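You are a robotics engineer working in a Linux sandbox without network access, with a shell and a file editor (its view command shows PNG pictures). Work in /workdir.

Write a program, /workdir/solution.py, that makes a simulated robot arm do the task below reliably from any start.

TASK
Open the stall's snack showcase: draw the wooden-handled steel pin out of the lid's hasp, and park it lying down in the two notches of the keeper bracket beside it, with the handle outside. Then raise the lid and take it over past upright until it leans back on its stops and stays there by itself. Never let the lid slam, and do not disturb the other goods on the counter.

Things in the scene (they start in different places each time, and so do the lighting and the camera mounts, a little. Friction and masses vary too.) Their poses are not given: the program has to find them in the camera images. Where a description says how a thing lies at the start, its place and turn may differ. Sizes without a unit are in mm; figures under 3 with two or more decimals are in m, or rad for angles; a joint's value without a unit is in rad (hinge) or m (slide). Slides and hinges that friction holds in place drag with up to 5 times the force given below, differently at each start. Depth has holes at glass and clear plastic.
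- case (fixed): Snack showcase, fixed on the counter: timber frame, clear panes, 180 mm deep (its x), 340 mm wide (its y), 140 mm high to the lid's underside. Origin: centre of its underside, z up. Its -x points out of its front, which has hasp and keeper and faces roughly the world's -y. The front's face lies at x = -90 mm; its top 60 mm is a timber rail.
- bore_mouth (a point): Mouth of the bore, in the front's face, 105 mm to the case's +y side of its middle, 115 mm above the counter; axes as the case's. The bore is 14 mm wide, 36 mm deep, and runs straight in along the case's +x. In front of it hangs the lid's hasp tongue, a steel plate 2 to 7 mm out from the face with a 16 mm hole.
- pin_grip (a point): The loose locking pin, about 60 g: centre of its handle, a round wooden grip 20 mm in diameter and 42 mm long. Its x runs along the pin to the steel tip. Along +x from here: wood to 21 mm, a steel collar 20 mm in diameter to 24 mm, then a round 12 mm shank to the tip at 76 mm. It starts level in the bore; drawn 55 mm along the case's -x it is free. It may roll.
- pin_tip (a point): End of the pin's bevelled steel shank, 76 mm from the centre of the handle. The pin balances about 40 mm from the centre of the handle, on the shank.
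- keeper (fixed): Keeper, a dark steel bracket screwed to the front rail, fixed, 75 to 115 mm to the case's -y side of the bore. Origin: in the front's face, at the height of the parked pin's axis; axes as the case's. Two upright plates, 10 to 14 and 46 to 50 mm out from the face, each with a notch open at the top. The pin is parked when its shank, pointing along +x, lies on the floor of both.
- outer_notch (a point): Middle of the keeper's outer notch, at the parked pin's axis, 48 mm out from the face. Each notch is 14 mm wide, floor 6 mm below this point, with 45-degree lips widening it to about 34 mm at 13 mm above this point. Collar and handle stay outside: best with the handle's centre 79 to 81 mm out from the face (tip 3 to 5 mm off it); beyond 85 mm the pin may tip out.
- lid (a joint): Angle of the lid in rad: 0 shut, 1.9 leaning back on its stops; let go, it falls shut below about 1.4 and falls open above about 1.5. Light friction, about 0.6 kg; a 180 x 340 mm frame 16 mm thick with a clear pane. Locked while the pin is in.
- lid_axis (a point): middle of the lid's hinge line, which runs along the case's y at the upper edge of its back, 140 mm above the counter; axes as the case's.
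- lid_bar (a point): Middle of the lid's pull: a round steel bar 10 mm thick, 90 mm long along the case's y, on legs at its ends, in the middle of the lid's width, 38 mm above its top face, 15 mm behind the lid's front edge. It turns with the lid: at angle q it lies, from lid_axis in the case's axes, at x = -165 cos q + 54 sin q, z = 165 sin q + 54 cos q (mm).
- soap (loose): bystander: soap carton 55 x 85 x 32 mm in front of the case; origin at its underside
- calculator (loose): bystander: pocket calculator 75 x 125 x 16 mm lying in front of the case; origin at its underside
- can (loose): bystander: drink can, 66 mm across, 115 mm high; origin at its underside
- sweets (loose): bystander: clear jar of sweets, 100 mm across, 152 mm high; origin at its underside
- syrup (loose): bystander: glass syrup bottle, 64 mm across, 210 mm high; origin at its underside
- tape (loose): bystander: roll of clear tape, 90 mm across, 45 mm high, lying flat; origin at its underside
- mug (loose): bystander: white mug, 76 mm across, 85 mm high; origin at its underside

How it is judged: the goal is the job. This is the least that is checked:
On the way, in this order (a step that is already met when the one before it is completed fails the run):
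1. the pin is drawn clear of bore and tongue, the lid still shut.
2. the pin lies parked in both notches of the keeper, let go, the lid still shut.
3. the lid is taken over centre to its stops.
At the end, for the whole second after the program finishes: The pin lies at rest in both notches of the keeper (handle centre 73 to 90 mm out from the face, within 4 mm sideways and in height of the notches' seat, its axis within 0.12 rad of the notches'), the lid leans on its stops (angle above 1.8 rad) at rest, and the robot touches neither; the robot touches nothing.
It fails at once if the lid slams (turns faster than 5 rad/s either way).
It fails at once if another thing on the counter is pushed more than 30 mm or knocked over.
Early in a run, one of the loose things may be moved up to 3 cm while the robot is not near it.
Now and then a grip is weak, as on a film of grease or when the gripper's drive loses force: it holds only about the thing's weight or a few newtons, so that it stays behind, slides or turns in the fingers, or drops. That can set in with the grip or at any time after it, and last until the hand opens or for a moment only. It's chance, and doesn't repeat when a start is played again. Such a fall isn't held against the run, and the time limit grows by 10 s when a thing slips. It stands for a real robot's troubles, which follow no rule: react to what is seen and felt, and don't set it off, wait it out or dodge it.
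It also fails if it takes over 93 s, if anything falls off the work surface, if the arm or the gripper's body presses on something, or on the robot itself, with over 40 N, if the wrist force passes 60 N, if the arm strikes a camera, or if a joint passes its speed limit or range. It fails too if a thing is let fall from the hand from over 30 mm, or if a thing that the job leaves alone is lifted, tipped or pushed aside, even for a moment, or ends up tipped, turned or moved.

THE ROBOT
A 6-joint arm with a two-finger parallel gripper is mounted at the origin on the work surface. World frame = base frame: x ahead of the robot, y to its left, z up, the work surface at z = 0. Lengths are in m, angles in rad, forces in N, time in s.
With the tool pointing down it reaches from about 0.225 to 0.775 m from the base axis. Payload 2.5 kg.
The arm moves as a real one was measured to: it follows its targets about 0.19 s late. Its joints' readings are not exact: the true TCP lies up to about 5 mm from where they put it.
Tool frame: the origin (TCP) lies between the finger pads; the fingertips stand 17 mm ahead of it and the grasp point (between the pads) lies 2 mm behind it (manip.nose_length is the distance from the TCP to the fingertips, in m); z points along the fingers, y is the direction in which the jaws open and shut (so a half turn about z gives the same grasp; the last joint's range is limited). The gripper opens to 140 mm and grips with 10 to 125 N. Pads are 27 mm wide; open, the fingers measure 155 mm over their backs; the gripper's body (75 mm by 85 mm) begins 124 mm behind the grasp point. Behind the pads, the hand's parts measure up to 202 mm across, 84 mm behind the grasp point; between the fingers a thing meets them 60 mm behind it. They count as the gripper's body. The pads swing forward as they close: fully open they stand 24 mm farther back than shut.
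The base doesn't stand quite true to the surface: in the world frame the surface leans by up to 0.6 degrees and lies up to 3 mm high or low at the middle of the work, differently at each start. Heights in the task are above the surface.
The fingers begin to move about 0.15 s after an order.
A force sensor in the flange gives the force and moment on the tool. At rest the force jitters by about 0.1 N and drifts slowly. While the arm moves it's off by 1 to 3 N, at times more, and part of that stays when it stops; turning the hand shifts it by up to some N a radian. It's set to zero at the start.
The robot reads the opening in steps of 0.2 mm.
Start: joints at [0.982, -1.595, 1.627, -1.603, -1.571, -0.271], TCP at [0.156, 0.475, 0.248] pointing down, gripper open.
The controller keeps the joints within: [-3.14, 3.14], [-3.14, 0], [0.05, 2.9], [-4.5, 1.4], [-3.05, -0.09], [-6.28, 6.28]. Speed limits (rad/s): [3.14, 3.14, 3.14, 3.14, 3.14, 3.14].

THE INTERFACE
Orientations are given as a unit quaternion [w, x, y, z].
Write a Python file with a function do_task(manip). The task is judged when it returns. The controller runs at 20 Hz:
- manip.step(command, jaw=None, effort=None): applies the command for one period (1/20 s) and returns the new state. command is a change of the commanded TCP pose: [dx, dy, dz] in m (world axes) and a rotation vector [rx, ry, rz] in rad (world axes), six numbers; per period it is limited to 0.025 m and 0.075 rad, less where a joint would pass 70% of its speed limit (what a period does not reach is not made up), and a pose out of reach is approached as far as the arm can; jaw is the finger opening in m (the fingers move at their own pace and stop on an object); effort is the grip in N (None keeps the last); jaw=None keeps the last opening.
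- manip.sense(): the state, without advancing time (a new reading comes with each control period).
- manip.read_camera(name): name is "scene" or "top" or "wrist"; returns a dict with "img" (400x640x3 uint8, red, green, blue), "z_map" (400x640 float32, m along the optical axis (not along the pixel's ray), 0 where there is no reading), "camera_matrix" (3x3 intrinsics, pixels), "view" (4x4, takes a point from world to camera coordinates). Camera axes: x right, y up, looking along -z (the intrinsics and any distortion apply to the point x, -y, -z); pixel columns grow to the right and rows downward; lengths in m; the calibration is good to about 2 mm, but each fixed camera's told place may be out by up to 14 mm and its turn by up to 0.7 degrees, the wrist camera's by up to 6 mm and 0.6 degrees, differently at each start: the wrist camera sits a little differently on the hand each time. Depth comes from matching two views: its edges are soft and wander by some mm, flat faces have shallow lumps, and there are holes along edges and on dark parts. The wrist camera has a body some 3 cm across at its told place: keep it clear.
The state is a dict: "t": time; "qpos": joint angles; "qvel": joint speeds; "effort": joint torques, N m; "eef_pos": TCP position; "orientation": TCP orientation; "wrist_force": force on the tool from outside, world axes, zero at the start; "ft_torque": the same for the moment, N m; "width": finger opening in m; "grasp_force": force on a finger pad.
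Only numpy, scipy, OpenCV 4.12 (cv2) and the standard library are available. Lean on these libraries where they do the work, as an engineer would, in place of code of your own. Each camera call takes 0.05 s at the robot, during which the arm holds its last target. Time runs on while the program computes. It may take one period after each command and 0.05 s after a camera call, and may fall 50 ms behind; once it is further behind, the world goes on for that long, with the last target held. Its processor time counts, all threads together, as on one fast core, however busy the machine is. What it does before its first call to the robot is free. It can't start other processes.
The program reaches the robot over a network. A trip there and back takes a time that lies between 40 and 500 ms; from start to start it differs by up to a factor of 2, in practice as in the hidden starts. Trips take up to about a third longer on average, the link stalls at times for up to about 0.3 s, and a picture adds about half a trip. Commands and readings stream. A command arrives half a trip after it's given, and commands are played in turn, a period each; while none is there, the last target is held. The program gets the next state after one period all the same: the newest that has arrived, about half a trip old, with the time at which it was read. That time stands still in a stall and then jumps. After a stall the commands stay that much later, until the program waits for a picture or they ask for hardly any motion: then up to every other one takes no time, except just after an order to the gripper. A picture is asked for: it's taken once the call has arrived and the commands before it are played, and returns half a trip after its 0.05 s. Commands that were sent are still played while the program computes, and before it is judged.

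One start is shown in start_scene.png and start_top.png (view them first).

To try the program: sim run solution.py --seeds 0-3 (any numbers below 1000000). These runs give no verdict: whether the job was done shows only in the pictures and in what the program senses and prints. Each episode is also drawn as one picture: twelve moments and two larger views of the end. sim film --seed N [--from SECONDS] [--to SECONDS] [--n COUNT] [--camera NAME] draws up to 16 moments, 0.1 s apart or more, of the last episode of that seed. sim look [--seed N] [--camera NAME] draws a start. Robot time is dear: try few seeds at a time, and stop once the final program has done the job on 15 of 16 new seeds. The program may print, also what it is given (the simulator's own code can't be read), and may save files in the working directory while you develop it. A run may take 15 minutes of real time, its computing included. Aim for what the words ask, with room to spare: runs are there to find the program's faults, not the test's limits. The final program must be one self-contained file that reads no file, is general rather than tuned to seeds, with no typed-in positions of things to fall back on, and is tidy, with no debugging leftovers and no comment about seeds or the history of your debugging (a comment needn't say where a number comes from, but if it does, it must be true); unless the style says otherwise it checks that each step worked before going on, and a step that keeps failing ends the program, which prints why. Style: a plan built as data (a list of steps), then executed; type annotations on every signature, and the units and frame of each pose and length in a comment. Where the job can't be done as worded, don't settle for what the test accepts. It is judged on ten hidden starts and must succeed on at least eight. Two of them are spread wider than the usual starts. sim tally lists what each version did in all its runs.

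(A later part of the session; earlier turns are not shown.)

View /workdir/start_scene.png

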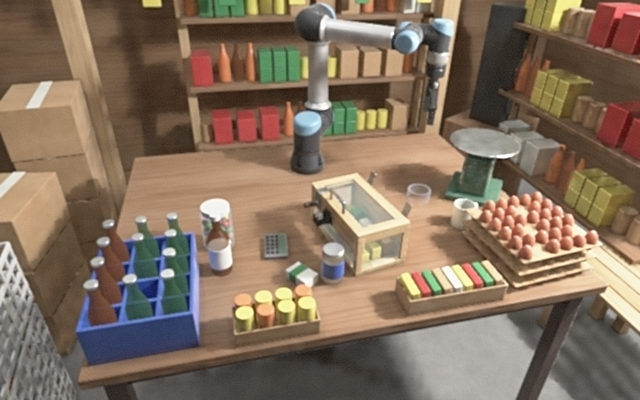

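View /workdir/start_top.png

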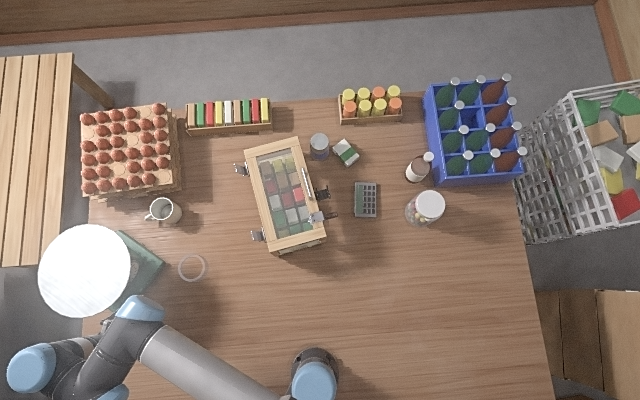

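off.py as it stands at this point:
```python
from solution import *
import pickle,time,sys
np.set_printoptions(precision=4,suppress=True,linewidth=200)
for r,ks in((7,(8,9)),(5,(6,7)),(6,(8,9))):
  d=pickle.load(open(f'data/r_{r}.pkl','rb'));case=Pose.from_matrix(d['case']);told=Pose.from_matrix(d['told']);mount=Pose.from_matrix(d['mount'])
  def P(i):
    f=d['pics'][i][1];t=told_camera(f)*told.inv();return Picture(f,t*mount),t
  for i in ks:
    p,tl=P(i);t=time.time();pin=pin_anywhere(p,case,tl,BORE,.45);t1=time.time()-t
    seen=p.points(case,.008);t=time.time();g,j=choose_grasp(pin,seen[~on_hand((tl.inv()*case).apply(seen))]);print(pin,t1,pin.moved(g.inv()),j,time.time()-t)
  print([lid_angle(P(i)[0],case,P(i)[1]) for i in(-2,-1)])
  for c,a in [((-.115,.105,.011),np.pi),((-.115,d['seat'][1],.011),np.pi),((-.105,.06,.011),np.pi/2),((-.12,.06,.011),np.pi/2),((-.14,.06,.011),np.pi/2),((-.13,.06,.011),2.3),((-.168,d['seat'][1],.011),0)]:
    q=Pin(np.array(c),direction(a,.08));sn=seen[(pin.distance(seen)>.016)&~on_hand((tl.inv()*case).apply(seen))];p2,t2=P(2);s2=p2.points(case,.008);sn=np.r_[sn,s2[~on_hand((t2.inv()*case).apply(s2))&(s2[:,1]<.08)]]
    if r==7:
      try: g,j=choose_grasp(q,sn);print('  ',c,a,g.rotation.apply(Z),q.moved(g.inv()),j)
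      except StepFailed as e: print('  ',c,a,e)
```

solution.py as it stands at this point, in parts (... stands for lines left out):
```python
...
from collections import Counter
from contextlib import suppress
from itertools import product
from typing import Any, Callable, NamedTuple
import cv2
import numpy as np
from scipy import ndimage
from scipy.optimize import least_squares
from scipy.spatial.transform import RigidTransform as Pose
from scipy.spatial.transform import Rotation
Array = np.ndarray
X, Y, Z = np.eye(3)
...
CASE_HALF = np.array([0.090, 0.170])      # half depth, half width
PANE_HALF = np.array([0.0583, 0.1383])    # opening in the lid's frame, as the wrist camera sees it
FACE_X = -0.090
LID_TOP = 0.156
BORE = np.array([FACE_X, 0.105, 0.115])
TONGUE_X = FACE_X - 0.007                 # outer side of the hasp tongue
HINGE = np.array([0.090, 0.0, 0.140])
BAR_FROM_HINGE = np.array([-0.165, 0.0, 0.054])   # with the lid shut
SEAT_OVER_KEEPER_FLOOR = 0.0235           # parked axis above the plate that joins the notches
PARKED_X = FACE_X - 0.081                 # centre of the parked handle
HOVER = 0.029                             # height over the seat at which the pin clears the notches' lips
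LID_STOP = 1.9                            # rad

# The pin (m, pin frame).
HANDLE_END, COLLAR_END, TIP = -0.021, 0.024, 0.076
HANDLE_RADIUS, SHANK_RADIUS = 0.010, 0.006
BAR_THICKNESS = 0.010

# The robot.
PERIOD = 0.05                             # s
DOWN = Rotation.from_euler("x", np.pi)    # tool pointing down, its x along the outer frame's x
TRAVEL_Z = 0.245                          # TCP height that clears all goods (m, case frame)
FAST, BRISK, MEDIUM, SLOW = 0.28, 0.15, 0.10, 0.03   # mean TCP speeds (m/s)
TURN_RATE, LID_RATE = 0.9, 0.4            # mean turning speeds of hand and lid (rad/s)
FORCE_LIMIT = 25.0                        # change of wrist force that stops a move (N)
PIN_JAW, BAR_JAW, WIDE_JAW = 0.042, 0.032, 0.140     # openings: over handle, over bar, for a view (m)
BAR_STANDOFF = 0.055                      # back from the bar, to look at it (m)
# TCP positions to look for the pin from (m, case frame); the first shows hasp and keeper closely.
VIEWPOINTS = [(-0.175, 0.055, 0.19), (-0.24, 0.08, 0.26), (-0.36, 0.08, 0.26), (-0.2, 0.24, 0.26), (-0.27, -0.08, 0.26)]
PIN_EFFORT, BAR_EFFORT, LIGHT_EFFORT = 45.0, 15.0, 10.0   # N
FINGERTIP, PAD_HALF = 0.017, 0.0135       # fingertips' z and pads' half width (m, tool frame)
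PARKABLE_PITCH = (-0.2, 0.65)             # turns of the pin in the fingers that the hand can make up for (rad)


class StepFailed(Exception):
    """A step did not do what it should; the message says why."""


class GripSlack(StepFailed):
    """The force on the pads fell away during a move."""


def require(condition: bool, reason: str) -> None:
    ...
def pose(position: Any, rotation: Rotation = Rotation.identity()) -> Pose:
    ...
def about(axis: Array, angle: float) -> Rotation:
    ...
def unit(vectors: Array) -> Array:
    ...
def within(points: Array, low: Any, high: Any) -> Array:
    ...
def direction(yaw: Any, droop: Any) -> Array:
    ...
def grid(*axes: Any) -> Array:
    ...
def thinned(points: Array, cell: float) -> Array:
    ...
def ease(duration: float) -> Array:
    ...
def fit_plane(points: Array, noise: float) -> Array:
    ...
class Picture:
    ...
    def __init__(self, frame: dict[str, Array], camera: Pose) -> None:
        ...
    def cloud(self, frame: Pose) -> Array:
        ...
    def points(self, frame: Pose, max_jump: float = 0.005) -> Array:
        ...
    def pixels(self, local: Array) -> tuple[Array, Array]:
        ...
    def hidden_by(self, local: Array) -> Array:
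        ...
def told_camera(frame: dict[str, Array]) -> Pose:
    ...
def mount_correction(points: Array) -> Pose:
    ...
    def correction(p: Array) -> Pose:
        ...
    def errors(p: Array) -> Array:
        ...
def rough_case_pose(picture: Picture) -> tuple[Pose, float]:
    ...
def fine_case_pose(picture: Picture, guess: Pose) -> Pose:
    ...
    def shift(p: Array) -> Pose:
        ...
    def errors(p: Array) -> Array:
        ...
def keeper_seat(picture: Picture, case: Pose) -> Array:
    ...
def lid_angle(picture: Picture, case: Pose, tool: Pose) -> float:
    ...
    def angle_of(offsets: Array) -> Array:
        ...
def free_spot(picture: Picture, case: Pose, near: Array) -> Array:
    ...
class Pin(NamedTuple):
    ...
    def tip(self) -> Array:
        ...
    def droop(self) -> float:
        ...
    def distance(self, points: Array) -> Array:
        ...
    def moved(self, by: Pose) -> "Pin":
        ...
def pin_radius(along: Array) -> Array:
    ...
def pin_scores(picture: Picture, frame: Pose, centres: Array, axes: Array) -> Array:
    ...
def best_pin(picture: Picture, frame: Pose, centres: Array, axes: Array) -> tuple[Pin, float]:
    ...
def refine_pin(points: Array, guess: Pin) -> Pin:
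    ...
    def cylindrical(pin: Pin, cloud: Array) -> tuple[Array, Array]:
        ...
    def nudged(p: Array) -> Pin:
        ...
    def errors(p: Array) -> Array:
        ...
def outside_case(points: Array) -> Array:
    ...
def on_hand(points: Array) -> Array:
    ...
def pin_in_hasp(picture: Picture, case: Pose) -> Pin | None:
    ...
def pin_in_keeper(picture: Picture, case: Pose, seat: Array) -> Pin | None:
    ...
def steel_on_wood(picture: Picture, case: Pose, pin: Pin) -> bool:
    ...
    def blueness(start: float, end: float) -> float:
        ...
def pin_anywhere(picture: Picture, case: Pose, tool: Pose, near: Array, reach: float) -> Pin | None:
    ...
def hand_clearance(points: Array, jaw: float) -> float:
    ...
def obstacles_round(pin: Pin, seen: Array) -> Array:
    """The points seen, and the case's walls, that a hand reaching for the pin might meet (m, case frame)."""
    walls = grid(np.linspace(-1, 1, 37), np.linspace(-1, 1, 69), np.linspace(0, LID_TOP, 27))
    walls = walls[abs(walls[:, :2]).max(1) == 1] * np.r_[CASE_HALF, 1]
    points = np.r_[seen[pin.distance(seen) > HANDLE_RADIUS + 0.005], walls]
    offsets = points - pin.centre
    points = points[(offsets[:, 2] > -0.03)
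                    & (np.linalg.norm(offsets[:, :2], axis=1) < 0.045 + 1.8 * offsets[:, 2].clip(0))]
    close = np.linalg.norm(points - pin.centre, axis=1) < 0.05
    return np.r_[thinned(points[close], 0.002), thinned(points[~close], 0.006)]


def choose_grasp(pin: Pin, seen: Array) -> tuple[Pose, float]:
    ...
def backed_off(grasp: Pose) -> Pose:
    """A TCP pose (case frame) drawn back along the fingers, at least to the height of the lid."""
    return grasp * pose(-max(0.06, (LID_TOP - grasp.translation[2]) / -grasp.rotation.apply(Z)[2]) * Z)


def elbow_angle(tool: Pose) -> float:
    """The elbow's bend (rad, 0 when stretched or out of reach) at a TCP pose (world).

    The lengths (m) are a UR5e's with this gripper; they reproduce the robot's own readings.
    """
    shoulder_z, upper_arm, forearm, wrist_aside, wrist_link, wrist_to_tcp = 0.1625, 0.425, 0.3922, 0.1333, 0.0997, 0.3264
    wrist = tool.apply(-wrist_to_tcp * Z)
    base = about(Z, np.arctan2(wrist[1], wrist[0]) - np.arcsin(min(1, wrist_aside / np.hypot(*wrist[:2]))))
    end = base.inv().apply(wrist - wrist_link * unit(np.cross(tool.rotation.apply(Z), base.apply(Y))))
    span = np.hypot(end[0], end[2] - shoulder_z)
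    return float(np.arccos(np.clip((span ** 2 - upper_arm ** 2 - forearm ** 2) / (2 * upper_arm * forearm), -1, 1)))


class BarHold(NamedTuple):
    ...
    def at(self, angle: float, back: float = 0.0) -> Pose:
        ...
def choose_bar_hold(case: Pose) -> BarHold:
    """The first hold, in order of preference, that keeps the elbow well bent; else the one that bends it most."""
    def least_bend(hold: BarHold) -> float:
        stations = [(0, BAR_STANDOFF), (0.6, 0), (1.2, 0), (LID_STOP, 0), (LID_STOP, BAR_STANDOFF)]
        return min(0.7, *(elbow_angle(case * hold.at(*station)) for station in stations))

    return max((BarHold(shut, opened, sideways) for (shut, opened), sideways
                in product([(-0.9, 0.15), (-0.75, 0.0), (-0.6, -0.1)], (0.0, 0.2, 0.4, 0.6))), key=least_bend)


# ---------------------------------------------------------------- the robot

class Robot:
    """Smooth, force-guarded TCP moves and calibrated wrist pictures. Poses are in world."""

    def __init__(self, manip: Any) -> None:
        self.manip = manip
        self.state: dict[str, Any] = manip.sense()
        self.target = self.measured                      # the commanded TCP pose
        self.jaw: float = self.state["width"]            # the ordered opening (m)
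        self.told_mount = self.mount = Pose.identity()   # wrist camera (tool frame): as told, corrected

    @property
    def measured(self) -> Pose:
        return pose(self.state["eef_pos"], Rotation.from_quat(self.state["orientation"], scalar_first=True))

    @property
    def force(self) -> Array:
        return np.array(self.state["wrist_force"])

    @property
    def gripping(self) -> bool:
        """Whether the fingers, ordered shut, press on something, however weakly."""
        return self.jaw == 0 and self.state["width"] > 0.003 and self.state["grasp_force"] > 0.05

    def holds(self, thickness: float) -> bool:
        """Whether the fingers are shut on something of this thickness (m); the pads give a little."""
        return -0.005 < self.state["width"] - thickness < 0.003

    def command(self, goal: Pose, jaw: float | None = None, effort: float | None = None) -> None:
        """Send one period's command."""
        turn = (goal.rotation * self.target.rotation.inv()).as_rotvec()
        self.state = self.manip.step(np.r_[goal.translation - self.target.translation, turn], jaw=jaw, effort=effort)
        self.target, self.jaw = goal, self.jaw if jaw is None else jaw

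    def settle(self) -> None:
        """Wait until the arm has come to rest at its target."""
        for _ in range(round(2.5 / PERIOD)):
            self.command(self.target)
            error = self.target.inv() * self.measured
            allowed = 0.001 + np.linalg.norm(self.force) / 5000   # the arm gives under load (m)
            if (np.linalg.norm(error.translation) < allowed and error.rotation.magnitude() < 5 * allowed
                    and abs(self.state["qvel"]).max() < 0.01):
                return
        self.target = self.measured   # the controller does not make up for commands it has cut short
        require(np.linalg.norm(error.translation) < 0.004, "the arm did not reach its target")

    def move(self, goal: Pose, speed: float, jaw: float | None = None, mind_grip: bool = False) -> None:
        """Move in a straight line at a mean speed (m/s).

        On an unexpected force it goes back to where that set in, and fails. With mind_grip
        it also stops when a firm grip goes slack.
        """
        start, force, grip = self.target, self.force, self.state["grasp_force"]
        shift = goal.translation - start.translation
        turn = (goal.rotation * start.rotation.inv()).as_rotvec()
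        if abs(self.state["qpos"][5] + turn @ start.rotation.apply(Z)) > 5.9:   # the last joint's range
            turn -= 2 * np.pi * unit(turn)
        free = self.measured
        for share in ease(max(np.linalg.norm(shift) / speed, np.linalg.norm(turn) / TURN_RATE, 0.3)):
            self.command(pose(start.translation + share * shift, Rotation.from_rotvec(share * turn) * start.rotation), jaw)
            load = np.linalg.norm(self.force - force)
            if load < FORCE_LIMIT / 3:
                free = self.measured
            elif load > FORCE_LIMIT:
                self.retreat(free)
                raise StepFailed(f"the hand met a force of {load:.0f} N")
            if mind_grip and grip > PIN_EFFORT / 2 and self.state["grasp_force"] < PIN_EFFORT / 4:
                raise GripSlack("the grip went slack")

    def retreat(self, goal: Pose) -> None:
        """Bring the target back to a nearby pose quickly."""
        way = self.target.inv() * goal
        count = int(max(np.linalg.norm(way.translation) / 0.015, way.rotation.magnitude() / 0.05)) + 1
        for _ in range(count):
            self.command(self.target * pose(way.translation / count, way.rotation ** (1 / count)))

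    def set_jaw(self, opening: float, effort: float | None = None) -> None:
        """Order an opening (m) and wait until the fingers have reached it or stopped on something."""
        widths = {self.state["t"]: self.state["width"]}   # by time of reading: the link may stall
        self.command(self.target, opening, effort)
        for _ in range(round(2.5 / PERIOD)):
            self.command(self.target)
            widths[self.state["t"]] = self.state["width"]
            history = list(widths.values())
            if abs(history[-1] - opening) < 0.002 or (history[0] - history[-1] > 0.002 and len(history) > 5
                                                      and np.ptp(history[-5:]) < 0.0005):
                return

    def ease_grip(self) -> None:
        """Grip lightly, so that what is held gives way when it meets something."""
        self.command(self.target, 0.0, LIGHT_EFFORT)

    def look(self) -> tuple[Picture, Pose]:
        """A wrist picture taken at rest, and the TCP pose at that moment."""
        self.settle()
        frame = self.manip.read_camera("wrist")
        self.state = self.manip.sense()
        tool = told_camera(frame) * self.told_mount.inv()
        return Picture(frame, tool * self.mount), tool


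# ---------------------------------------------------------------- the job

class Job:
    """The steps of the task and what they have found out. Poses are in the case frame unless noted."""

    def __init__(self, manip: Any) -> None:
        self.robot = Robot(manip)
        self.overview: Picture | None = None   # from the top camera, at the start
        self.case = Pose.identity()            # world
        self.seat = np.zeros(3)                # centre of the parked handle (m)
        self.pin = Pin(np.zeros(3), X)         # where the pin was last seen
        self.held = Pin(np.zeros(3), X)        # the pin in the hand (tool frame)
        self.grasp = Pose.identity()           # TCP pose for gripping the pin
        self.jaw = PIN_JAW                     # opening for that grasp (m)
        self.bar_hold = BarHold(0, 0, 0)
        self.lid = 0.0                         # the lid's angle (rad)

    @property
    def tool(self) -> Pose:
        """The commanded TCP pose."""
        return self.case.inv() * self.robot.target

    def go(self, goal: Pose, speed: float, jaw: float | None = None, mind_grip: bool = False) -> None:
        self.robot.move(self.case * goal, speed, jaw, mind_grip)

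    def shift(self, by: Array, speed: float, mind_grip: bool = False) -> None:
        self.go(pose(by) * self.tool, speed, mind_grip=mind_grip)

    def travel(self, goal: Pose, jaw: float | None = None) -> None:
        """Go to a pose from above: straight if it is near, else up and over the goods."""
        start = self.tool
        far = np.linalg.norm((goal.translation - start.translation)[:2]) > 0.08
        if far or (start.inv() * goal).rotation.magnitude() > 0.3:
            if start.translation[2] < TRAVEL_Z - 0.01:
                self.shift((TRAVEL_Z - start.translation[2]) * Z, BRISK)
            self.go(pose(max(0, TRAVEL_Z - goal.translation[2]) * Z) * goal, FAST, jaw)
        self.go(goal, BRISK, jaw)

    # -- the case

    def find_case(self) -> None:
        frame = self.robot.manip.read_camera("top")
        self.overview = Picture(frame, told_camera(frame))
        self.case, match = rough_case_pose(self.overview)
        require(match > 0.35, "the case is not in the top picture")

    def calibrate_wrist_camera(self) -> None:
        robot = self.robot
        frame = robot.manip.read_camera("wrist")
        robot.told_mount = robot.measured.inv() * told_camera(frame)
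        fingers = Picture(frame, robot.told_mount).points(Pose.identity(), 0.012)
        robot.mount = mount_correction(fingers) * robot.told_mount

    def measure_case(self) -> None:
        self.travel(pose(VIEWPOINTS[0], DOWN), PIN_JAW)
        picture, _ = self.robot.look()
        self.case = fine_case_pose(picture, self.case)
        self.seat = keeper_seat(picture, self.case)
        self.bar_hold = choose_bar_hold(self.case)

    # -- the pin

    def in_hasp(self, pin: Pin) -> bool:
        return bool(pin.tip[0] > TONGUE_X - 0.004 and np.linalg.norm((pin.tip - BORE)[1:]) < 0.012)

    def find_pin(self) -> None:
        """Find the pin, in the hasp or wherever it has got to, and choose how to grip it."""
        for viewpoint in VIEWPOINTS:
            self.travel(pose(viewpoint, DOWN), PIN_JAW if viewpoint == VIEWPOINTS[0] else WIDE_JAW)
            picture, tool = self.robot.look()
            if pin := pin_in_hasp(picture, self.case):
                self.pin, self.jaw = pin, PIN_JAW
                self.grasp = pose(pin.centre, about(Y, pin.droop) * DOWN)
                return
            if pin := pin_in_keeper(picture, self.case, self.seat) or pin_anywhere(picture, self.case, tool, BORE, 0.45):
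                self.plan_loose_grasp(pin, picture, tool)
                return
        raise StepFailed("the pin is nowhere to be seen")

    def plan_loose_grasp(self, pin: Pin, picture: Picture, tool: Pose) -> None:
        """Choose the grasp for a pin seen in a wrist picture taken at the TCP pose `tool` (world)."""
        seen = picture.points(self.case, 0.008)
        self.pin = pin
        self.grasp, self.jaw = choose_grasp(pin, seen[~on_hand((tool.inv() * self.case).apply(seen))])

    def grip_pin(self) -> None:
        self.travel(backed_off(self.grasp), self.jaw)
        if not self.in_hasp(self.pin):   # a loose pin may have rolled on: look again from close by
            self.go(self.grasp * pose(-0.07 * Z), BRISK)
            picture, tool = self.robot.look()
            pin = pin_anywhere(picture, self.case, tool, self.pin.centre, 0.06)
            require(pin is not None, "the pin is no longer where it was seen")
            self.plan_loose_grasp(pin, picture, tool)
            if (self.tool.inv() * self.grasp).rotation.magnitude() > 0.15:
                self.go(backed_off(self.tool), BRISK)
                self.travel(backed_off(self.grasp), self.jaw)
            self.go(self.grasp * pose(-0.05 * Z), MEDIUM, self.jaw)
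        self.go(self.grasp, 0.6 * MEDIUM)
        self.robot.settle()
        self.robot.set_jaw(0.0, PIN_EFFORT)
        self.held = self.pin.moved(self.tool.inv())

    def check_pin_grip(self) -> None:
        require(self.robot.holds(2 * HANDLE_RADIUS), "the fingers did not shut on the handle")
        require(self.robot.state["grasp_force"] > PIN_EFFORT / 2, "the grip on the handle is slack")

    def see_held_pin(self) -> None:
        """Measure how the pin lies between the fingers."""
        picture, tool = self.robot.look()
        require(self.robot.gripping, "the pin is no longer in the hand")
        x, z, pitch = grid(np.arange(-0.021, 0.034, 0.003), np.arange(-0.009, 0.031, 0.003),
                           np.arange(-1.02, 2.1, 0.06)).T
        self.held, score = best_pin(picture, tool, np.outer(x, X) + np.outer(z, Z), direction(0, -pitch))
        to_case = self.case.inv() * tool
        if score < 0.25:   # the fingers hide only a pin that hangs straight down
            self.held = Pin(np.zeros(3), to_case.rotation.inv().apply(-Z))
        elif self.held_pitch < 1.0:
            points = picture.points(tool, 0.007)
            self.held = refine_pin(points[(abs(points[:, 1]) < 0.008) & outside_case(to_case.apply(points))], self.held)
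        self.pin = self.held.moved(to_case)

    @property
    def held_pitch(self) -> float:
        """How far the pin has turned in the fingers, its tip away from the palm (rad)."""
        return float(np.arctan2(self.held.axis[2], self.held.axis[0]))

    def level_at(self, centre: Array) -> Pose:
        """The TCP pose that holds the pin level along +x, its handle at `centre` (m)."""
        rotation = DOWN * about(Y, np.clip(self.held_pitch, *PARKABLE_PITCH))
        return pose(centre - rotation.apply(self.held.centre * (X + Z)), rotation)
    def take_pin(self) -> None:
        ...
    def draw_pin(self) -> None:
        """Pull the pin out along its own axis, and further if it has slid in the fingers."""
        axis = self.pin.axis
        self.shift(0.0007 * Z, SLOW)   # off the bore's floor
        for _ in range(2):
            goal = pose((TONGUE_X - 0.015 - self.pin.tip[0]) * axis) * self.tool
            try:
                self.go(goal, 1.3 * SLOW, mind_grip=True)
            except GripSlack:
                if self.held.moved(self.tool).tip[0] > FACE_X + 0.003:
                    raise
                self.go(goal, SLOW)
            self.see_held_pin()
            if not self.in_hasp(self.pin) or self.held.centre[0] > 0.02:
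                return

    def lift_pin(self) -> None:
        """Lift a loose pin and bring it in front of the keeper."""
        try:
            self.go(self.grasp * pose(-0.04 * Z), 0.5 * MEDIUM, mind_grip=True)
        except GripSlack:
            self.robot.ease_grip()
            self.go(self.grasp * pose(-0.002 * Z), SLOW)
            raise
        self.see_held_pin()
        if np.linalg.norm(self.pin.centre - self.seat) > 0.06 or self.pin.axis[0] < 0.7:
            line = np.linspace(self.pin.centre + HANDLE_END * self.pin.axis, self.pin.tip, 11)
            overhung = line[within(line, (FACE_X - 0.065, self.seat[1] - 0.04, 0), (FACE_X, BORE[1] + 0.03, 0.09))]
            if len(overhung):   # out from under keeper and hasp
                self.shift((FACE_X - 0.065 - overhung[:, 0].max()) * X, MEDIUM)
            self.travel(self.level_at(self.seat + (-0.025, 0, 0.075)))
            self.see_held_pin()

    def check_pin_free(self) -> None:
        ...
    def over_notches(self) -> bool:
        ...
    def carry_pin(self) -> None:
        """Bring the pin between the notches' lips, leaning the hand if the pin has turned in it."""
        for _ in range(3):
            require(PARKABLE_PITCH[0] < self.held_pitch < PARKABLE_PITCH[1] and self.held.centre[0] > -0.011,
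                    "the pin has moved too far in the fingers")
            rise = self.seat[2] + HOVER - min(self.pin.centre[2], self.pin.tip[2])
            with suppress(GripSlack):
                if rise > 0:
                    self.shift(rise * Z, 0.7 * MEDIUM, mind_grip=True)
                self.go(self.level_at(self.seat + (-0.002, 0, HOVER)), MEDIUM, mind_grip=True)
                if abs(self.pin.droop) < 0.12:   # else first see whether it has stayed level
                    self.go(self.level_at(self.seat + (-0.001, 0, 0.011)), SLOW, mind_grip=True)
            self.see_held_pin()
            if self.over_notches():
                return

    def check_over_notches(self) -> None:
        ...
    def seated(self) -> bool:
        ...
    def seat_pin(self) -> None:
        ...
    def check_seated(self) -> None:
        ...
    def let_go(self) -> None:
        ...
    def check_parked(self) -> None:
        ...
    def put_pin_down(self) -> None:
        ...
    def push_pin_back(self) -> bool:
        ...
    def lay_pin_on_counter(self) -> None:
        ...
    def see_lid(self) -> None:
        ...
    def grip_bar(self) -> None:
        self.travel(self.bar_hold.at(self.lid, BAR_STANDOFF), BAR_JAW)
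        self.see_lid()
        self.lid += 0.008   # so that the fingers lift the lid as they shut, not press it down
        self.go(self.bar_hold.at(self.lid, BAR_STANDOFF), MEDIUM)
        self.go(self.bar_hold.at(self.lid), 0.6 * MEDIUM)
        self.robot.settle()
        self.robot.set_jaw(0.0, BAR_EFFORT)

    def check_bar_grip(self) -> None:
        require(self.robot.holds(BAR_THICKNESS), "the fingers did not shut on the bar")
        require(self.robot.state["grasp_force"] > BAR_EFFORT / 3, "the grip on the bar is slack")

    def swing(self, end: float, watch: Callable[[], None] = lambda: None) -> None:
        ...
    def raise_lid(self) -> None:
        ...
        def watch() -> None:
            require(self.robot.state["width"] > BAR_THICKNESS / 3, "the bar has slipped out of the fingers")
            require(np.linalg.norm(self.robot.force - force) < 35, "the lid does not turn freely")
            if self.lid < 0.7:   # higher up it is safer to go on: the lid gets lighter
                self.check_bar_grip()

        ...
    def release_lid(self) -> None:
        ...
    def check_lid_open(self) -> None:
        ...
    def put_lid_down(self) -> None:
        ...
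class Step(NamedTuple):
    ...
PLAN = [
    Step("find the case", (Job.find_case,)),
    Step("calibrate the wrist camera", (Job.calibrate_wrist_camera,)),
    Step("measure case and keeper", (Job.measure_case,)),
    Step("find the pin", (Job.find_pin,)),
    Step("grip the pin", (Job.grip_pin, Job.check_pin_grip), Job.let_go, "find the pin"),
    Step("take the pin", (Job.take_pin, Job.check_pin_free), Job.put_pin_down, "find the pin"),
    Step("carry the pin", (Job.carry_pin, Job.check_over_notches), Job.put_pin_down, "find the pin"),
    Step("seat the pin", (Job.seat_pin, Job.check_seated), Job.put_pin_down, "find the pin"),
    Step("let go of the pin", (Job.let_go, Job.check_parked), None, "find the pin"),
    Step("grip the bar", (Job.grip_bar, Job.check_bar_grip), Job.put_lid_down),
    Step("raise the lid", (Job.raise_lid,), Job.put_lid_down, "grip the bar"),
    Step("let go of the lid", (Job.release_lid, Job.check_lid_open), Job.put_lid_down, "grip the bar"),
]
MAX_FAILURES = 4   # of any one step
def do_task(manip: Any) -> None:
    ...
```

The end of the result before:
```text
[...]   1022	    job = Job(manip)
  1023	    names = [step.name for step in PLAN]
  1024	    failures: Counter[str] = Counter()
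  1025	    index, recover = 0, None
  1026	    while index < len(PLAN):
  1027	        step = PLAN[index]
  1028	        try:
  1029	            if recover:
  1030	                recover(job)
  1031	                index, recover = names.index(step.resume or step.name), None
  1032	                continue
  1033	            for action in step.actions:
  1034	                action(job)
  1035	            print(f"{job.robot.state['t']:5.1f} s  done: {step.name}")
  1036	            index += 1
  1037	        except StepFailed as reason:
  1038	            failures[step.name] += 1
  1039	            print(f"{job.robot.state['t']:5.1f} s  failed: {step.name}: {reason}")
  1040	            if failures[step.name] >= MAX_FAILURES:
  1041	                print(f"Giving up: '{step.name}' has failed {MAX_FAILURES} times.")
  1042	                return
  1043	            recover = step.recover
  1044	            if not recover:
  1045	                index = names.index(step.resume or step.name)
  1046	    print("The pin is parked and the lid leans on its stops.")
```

```bash
cd /workdir; python3 - <<'E'
s=open('solution.py').read()
def between(a,b,new):
    global s
    i=s.index(a); j=s.index(b,i); s=s[:i]+new+s[j:]
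def rep(a,b):
    global s
    assert s.count(a)==1,(a,s.count(a)); s=s.replace(a,b)

between("# The robot.\n","class StepFailed",'''# The robot.
PERIOD = 0.05                             # s
DOWN = Rotation.from_euler("x", np.pi)    # tool pointing down, its x along the outer frame's x
FINGERTIP, PAD_HALF = 0.017, 0.0135       # fingertips' z and pads' half width (m, tool frame)
FAST, BRISK, MEDIUM, SLOW = 0.28, 0.15, 0.10, 0.03   # mean TCP speeds (m/s)
TURN_RATE, LID_RATE = 0.9, 0.4            # mean turning speeds of hand and lid (rad/s)
FORCE_LIMIT, LID_FORCE_LIMIT = 25.0, 40.0   # changes of wrist force that stop a move or the lid's swing (N)
PIN_JAW, BAR_JAW, WIDE_JAW = 0.042, 0.032, 0.140   # openings: over handle, over bar, for a view (m)
PIN_EFFORT = 45.0                         # N
LIGHT_EFFORT = 10.0                       # lets what is held turn and slide on the pads (N)
PARKABLE_PITCH = (-0.2, 0.65)             # turns of the pin in the fingers that the hand can make up for (rad)
TRAVEL_Z = 0.245                          # TCP height that clears all goods (m, case frame)
BAR_STANDOFF = 0.055                      # back from the bar along the fingers, to look at it (m)
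# TCP positions to look for the pin from (m, case frame); the first shows hasp and keeper closely.
VIEWPOINTS = [(-0.175, 0.055, 0.19), (-0.24, 0.08, 0.26), (-0.36, 0.08, 0.26),
              (-0.2, 0.24, 0.26), (-0.27, -0.08, 0.26)]


''')
s=s.replace("BAR_EFFORT / 3","LIGHT_EFFORT / 2").replace("BAR_EFFORT","LIGHT_EFFORT")
rep("- force) < 35,","- force) < LID_FORCE_LIMIT,")

# slack guard: absolute
rep('''    def holds(self''','''    @property
    def firm(self) -> bool:
        """Whether the pads press about as hard as the pin needs."""
        return self.state["grasp_force"] > PIN_EFFORT / 2

    def holds(self''')
rep('''        start, force, grip = self.target, self.force, self.state["grasp_force"]
''','''        start, force = self.target, self.force
''')
rep('''            if mind_grip and grip > PIN_EFFORT / 2 and self.state["grasp_force"] < PIN_EFFORT / 4:''','''            if mind_grip and not self.firm:''')
rep("it also stops when a firm grip goes slack.","it also stops as soon as the grip is not firm.")
rep('''            self.command(pose(start.translation + share * shift, Rotation.from_rotvec(share * turn) * start.rotation), jaw)
''','''            rotation = Rotation.from_rotvec(share * turn) * start.rotation
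            self.command(pose(start.translation + share * shift, rotation), jaw)
''')
rep('''self.robot.state["grasp_force"] > PIN_EFFORT / 2, "the grip on the handle''','''self.robot.firm, "the grip on the handle''')
between("            with suppress(GripSlack):","            self.see_held_pin()\n            if self.over_notches",'''            firm = self.robot.firm   # if it goes slack on the way, stop and see what the pin has done
            with suppress(GripSlack):
                if rise > 0:
                    self.shift(rise * Z, 0.7 * MEDIUM, mind_grip=firm)
                self.go(self.level_at(self.seat + (-0.002, 0, HOVER)), MEDIUM, mind_grip=firm)
                if abs(self.pin.droop) < 0.12:   # else first see whether it has stayed level
                    self.go(self.level_at(self.seat + (-0.001, 0, 0.011)), SLOW, mind_grip=firm)
''')

# the held pin cannot turn far while it is in the hasp
between("    def see_held_pin(","    @property\n    def held_pitch",'''    def see_held_pin(self) -> None:
        """Measure how the pin lies between the fingers."""
        picture, tool = self.robot.look()
        require(self.robot.gripping, "the pin is no longer in the hand")
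        to_case = self.case.inv() * tool
        guided = self.in_hasp(self.held.moved(to_case))   # the bore hides the shank, but keeps it from turning
        pitches = self.held_pitch + np.arange(-0.06, 0.07, 0.06) if guided else np.arange(-1.02, 2.1, 0.06)
        x, z, pitch = grid(np.arange(-0.021, 0.034, 0.003), np.arange(-0.009, 0.031, 0.003), pitches).T
        self.held, score = best_pin(picture, tool, np.outer(x, X) + np.outer(z, Z), direction(0, -pitch))
        if score < 0.25 and not guided:   # a free pin is hard to see only when it hangs straight down
            self.held = Pin(np.zeros(3), to_case.rotation.inv().apply(-Z))
        elif self.held_pitch < 1.0:
            points = picture.points(tool, 0.007)
            with suppress(StepFailed):   # with too few points the coarse estimate stands
                self.held = refine_pin(points[(abs(points[:, 1]) < 0.008) & outside_case(to_case.apply(points))],
                                       self.held)
        self.pin = self.held.moved(to_case)

''')

# obstacles are remembered over all the views of one search
between("    def in_hasp(","    def grip_pin(",'''    @staticmethod
    def in_hasp(pin: Pin) -> bool:
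        """Whether the pin's tip is in the bore or the tongue, or too near them to move sideways."""
        return bool(pin.tip[0] > TONGUE_X - 0.004 and np.linalg.norm((pin.tip - BORE)[1:]) < 0.012)

    def look_round(self) -> tuple[Picture, Pose]:
        """A wrist picture and its TCP pose (world); what it shows is added to the surroundings."""
        picture, tool = self.robot.look()
        seen = picture.points(self.case, 0.008)
        standing = self.surroundings[self.surroundings[:, 2] > 0.005]   # the counter is taken from the newest view
        self.surroundings = np.r_[standing, seen[~on_hand((tool.inv() * self.case).apply(seen))]]
        return picture, tool

    def find_pin(self) -> None:
        """Find the pin, in the hasp or wherever it has got to, and choose how to grip it."""
        self.surroundings = np.empty((0, 3))
        for viewpoint in VIEWPOINTS:
            self.travel(pose(viewpoint, DOWN), PIN_JAW if viewpoint == VIEWPOINTS[0] else WIDE_JAW)
            picture, tool = self.look_round()
            if pin := pin_in_hasp(picture, self.case):
                self.pin, self.jaw = pin, PIN_JAW
                self.grasp = pose(pin.centre, about(Y, pin.droop) * DOWN)
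                return
            if pin := (pin_in_keeper(picture, self.case, self.seat)
                       or pin_anywhere(picture, self.case, tool, BORE, 0.45)):
                self.plan_loose_grasp(pin)
                return
        raise StepFailed("the pin is nowhere to be seen")

    def plan_loose_grasp(self, pin: Pin) -> None:
        self.pin = pin
        self.surroundings = self.surroundings[pin.distance(self.surroundings) > HANDLE_RADIUS + 0.005]
        self.grasp, self.jaw = choose_grasp(pin, self.surroundings)

''')
rep('''            picture, tool = self.robot.look()
            pin = pin_anywhere(''','''            picture, tool = self.look_round()
            pin = pin_anywhere(''')
rep("self.plan_loose_grasp(pin, picture, tool)","self.plan_loose_grasp(pin)")
rep("np.r_[seen[pin.distance(seen) > HANDLE_RADIUS + 0.005], walls]","np.r_[seen, walls]")
rep('''        self.grasp = Pose.identity()  ''','''        self.surroundings = np.empty((0, 3))   # points seen while looking for the pin (m)
        self.grasp = Pose.identity()  ''')
rep('''    def go(self, goal: Pose, speed: float, jaw: float | None = None, mind_grip: bool = False) -> None:
''','''    def go(self, goal: Pose, speed: float, jaw: float | None = None, mind_grip: bool = False) -> None:
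        """Move the TCP straight to a pose at a mean speed (m/s), optionally with a new opening (m)."""
''')
rep('''    def shift(self, by: Array, speed: float, mind_grip: bool = False) -> None:
''','''    def shift(self, by: Array, speed: float, mind_grip: bool = False) -> None:
        """Move the TCP by a vector (m) at a mean speed (m/s)."""
''')
rep('''    shoulder_z, upper_arm, forearm, wrist_aside, wrist_link, wrist_to_tcp = 0.1625, 0.425, 0.3922, 0.1333, 0.0997, 0.3264
''','''    shoulder_z, upper_arm, forearm = 0.1625, 0.425, 0.3922
    wrist_aside, wrist_link, wrist_to_tcp = 0.1333, 0.0997, 0.3264
''')
rep("they reproduce the robot's own readings.","they fit the robot's own readings to 1 mm.")
rep("BAR_THICKNESS = 0.010\n","")
rep("HOVER = 0.029  ","BAR_THICKNESS = 0.010\nHOVER = 0.029  ")
open('solution.py','w').write(s)
E
cat > off.py <<'E'
from solution import *
import pickle,solution
np.set_printoptions(precision=3,suppress=True,linewidth=200)
for r in range(1,14):
  d=pickle.load(open(f'data/r_{r}.pkl','rb'));case=Pose.from_matrix(d['case']);told=Pose.from_matrix(d['told']);mount=Pose.from_matrix(d['mount'])
  def P(i):
    f=d['pics'][i][1];t=told_camera(f)*told.inv();return Picture(f,t*mount),t
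  top=Picture(d['pics'][0][1],told_camera(d['pics'][0][1]))
  p,tl=P(2);fp=pin_anywhere(p,case,tl,BORE,.45)
  q,tq=P(-2 if r==1 else -3);pin=pin_anywhere(q,case,tq,BORE,.45)
  def col(a,b):
    line=pin.centre+np.outer(np.linspace(a,b,9),pin.axis);c=np.median(q.rgb[q.pixels((q.camera.inv()*case).apply(line))],0);return c[1:]/c[0]
  print(r,'match %.2f'%rough_case_pose(top)[1],'spot',free_spot(top,case,np.array([-.18,.1,.1]))[:2],'false',fp and fp.centre,'parked',pin and ((pin.centre-d['seat'])*1000,col(-.013,.013),col(.03,.066)), pin_in_hasp(q,case))
E
python3 off.py; ls data | grep -c r_
```

```text
1 match 0.82 spot [-0.355  0.235] false [-0.275  0.493  0.051] parked (array([ 1.5  , -0.242, -2.488]), array([0.753, 0.656]), array([0.911, 0.933])) None
2 match 0.81 spot [-0.195  0.205] false [-0.126  0.106  0.113] parked (array([ 0.707, -0.307, -1.22 ]), array([0.762, 0.657]), array([0.958, 1.008])) None
3 match 0.77 spot [-0.195  0.225] false None parked (array([-0.526, -0.516, -1.681]), array([0.723, 0.625]), array([0.974, 0.965])) None
4 match 0.77 spot [-0.225  0.195] false None parked (array([ 0.57 ,  0.055, -0.821]), array([0.798, 0.714]), array([0.952, 0.984])) None
5 match 0.77 spot [-0.205  0.215] false [-0.125  0.105  0.113] parked (array([ 0.196, -0.006, -1.456]), array([0.703, 0.604]), array([0.982, 1.018])) None
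6 match 0.77 spot [-0.195  0.205] false None parked (array([-0.54 , -0.174, -0.969]), array([0.772, 0.696]), array([0.99 , 1.039])) None
7 match 0.79 spot [-0.195  0.205] false [-0.126  0.105  0.114] parked (array([-1.671,  0.135, -0.987]), array([0.745, 0.651]), array([0.946, 0.928])) None
8 match 0.78 spot [-0.205  0.195] false None parked (array([-0.924,  0.167, -1.243]), array([0.737, 0.632]), array([0.986, 1.007])) None
9 match 0.74 spot [-0.185  0.185] false [-0.306 -0.289  0.04 ] parked (array([ 0.133, -0.2  , -0.796]), array([0.748, 0.652]), array([1.007, 1.   ])) None
10 match 0.75 spot [-0.185  0.215] false [-0.312 -0.261  0.086] parked (array([-0.362, -0.029, -0.861]), array([0.8  , 0.704]), array([0.968, 0.992])) None
11 match 0.76 spot [-0.225  0.205] false [-0.126  0.105  0.113] parked (array([ 0.88 , -0.327, -1.195]), array([0.75 , 0.653]), array([0.992, 0.976])) None
12 match 0.80 spot [-0.295  0.245] false None parked (array([ 0.411, -0.181, -1.765]), array([0.754, 0.661]), array([0.967, 0.989])) None
13 match 0.82 spot [-0.185  0.205] false [-0.262 -0.304  0.038] parked (array([-0.668, -0.011, -1.112]), array([0.745, 0.653]), array([0.99, 0.99])) None
14
```

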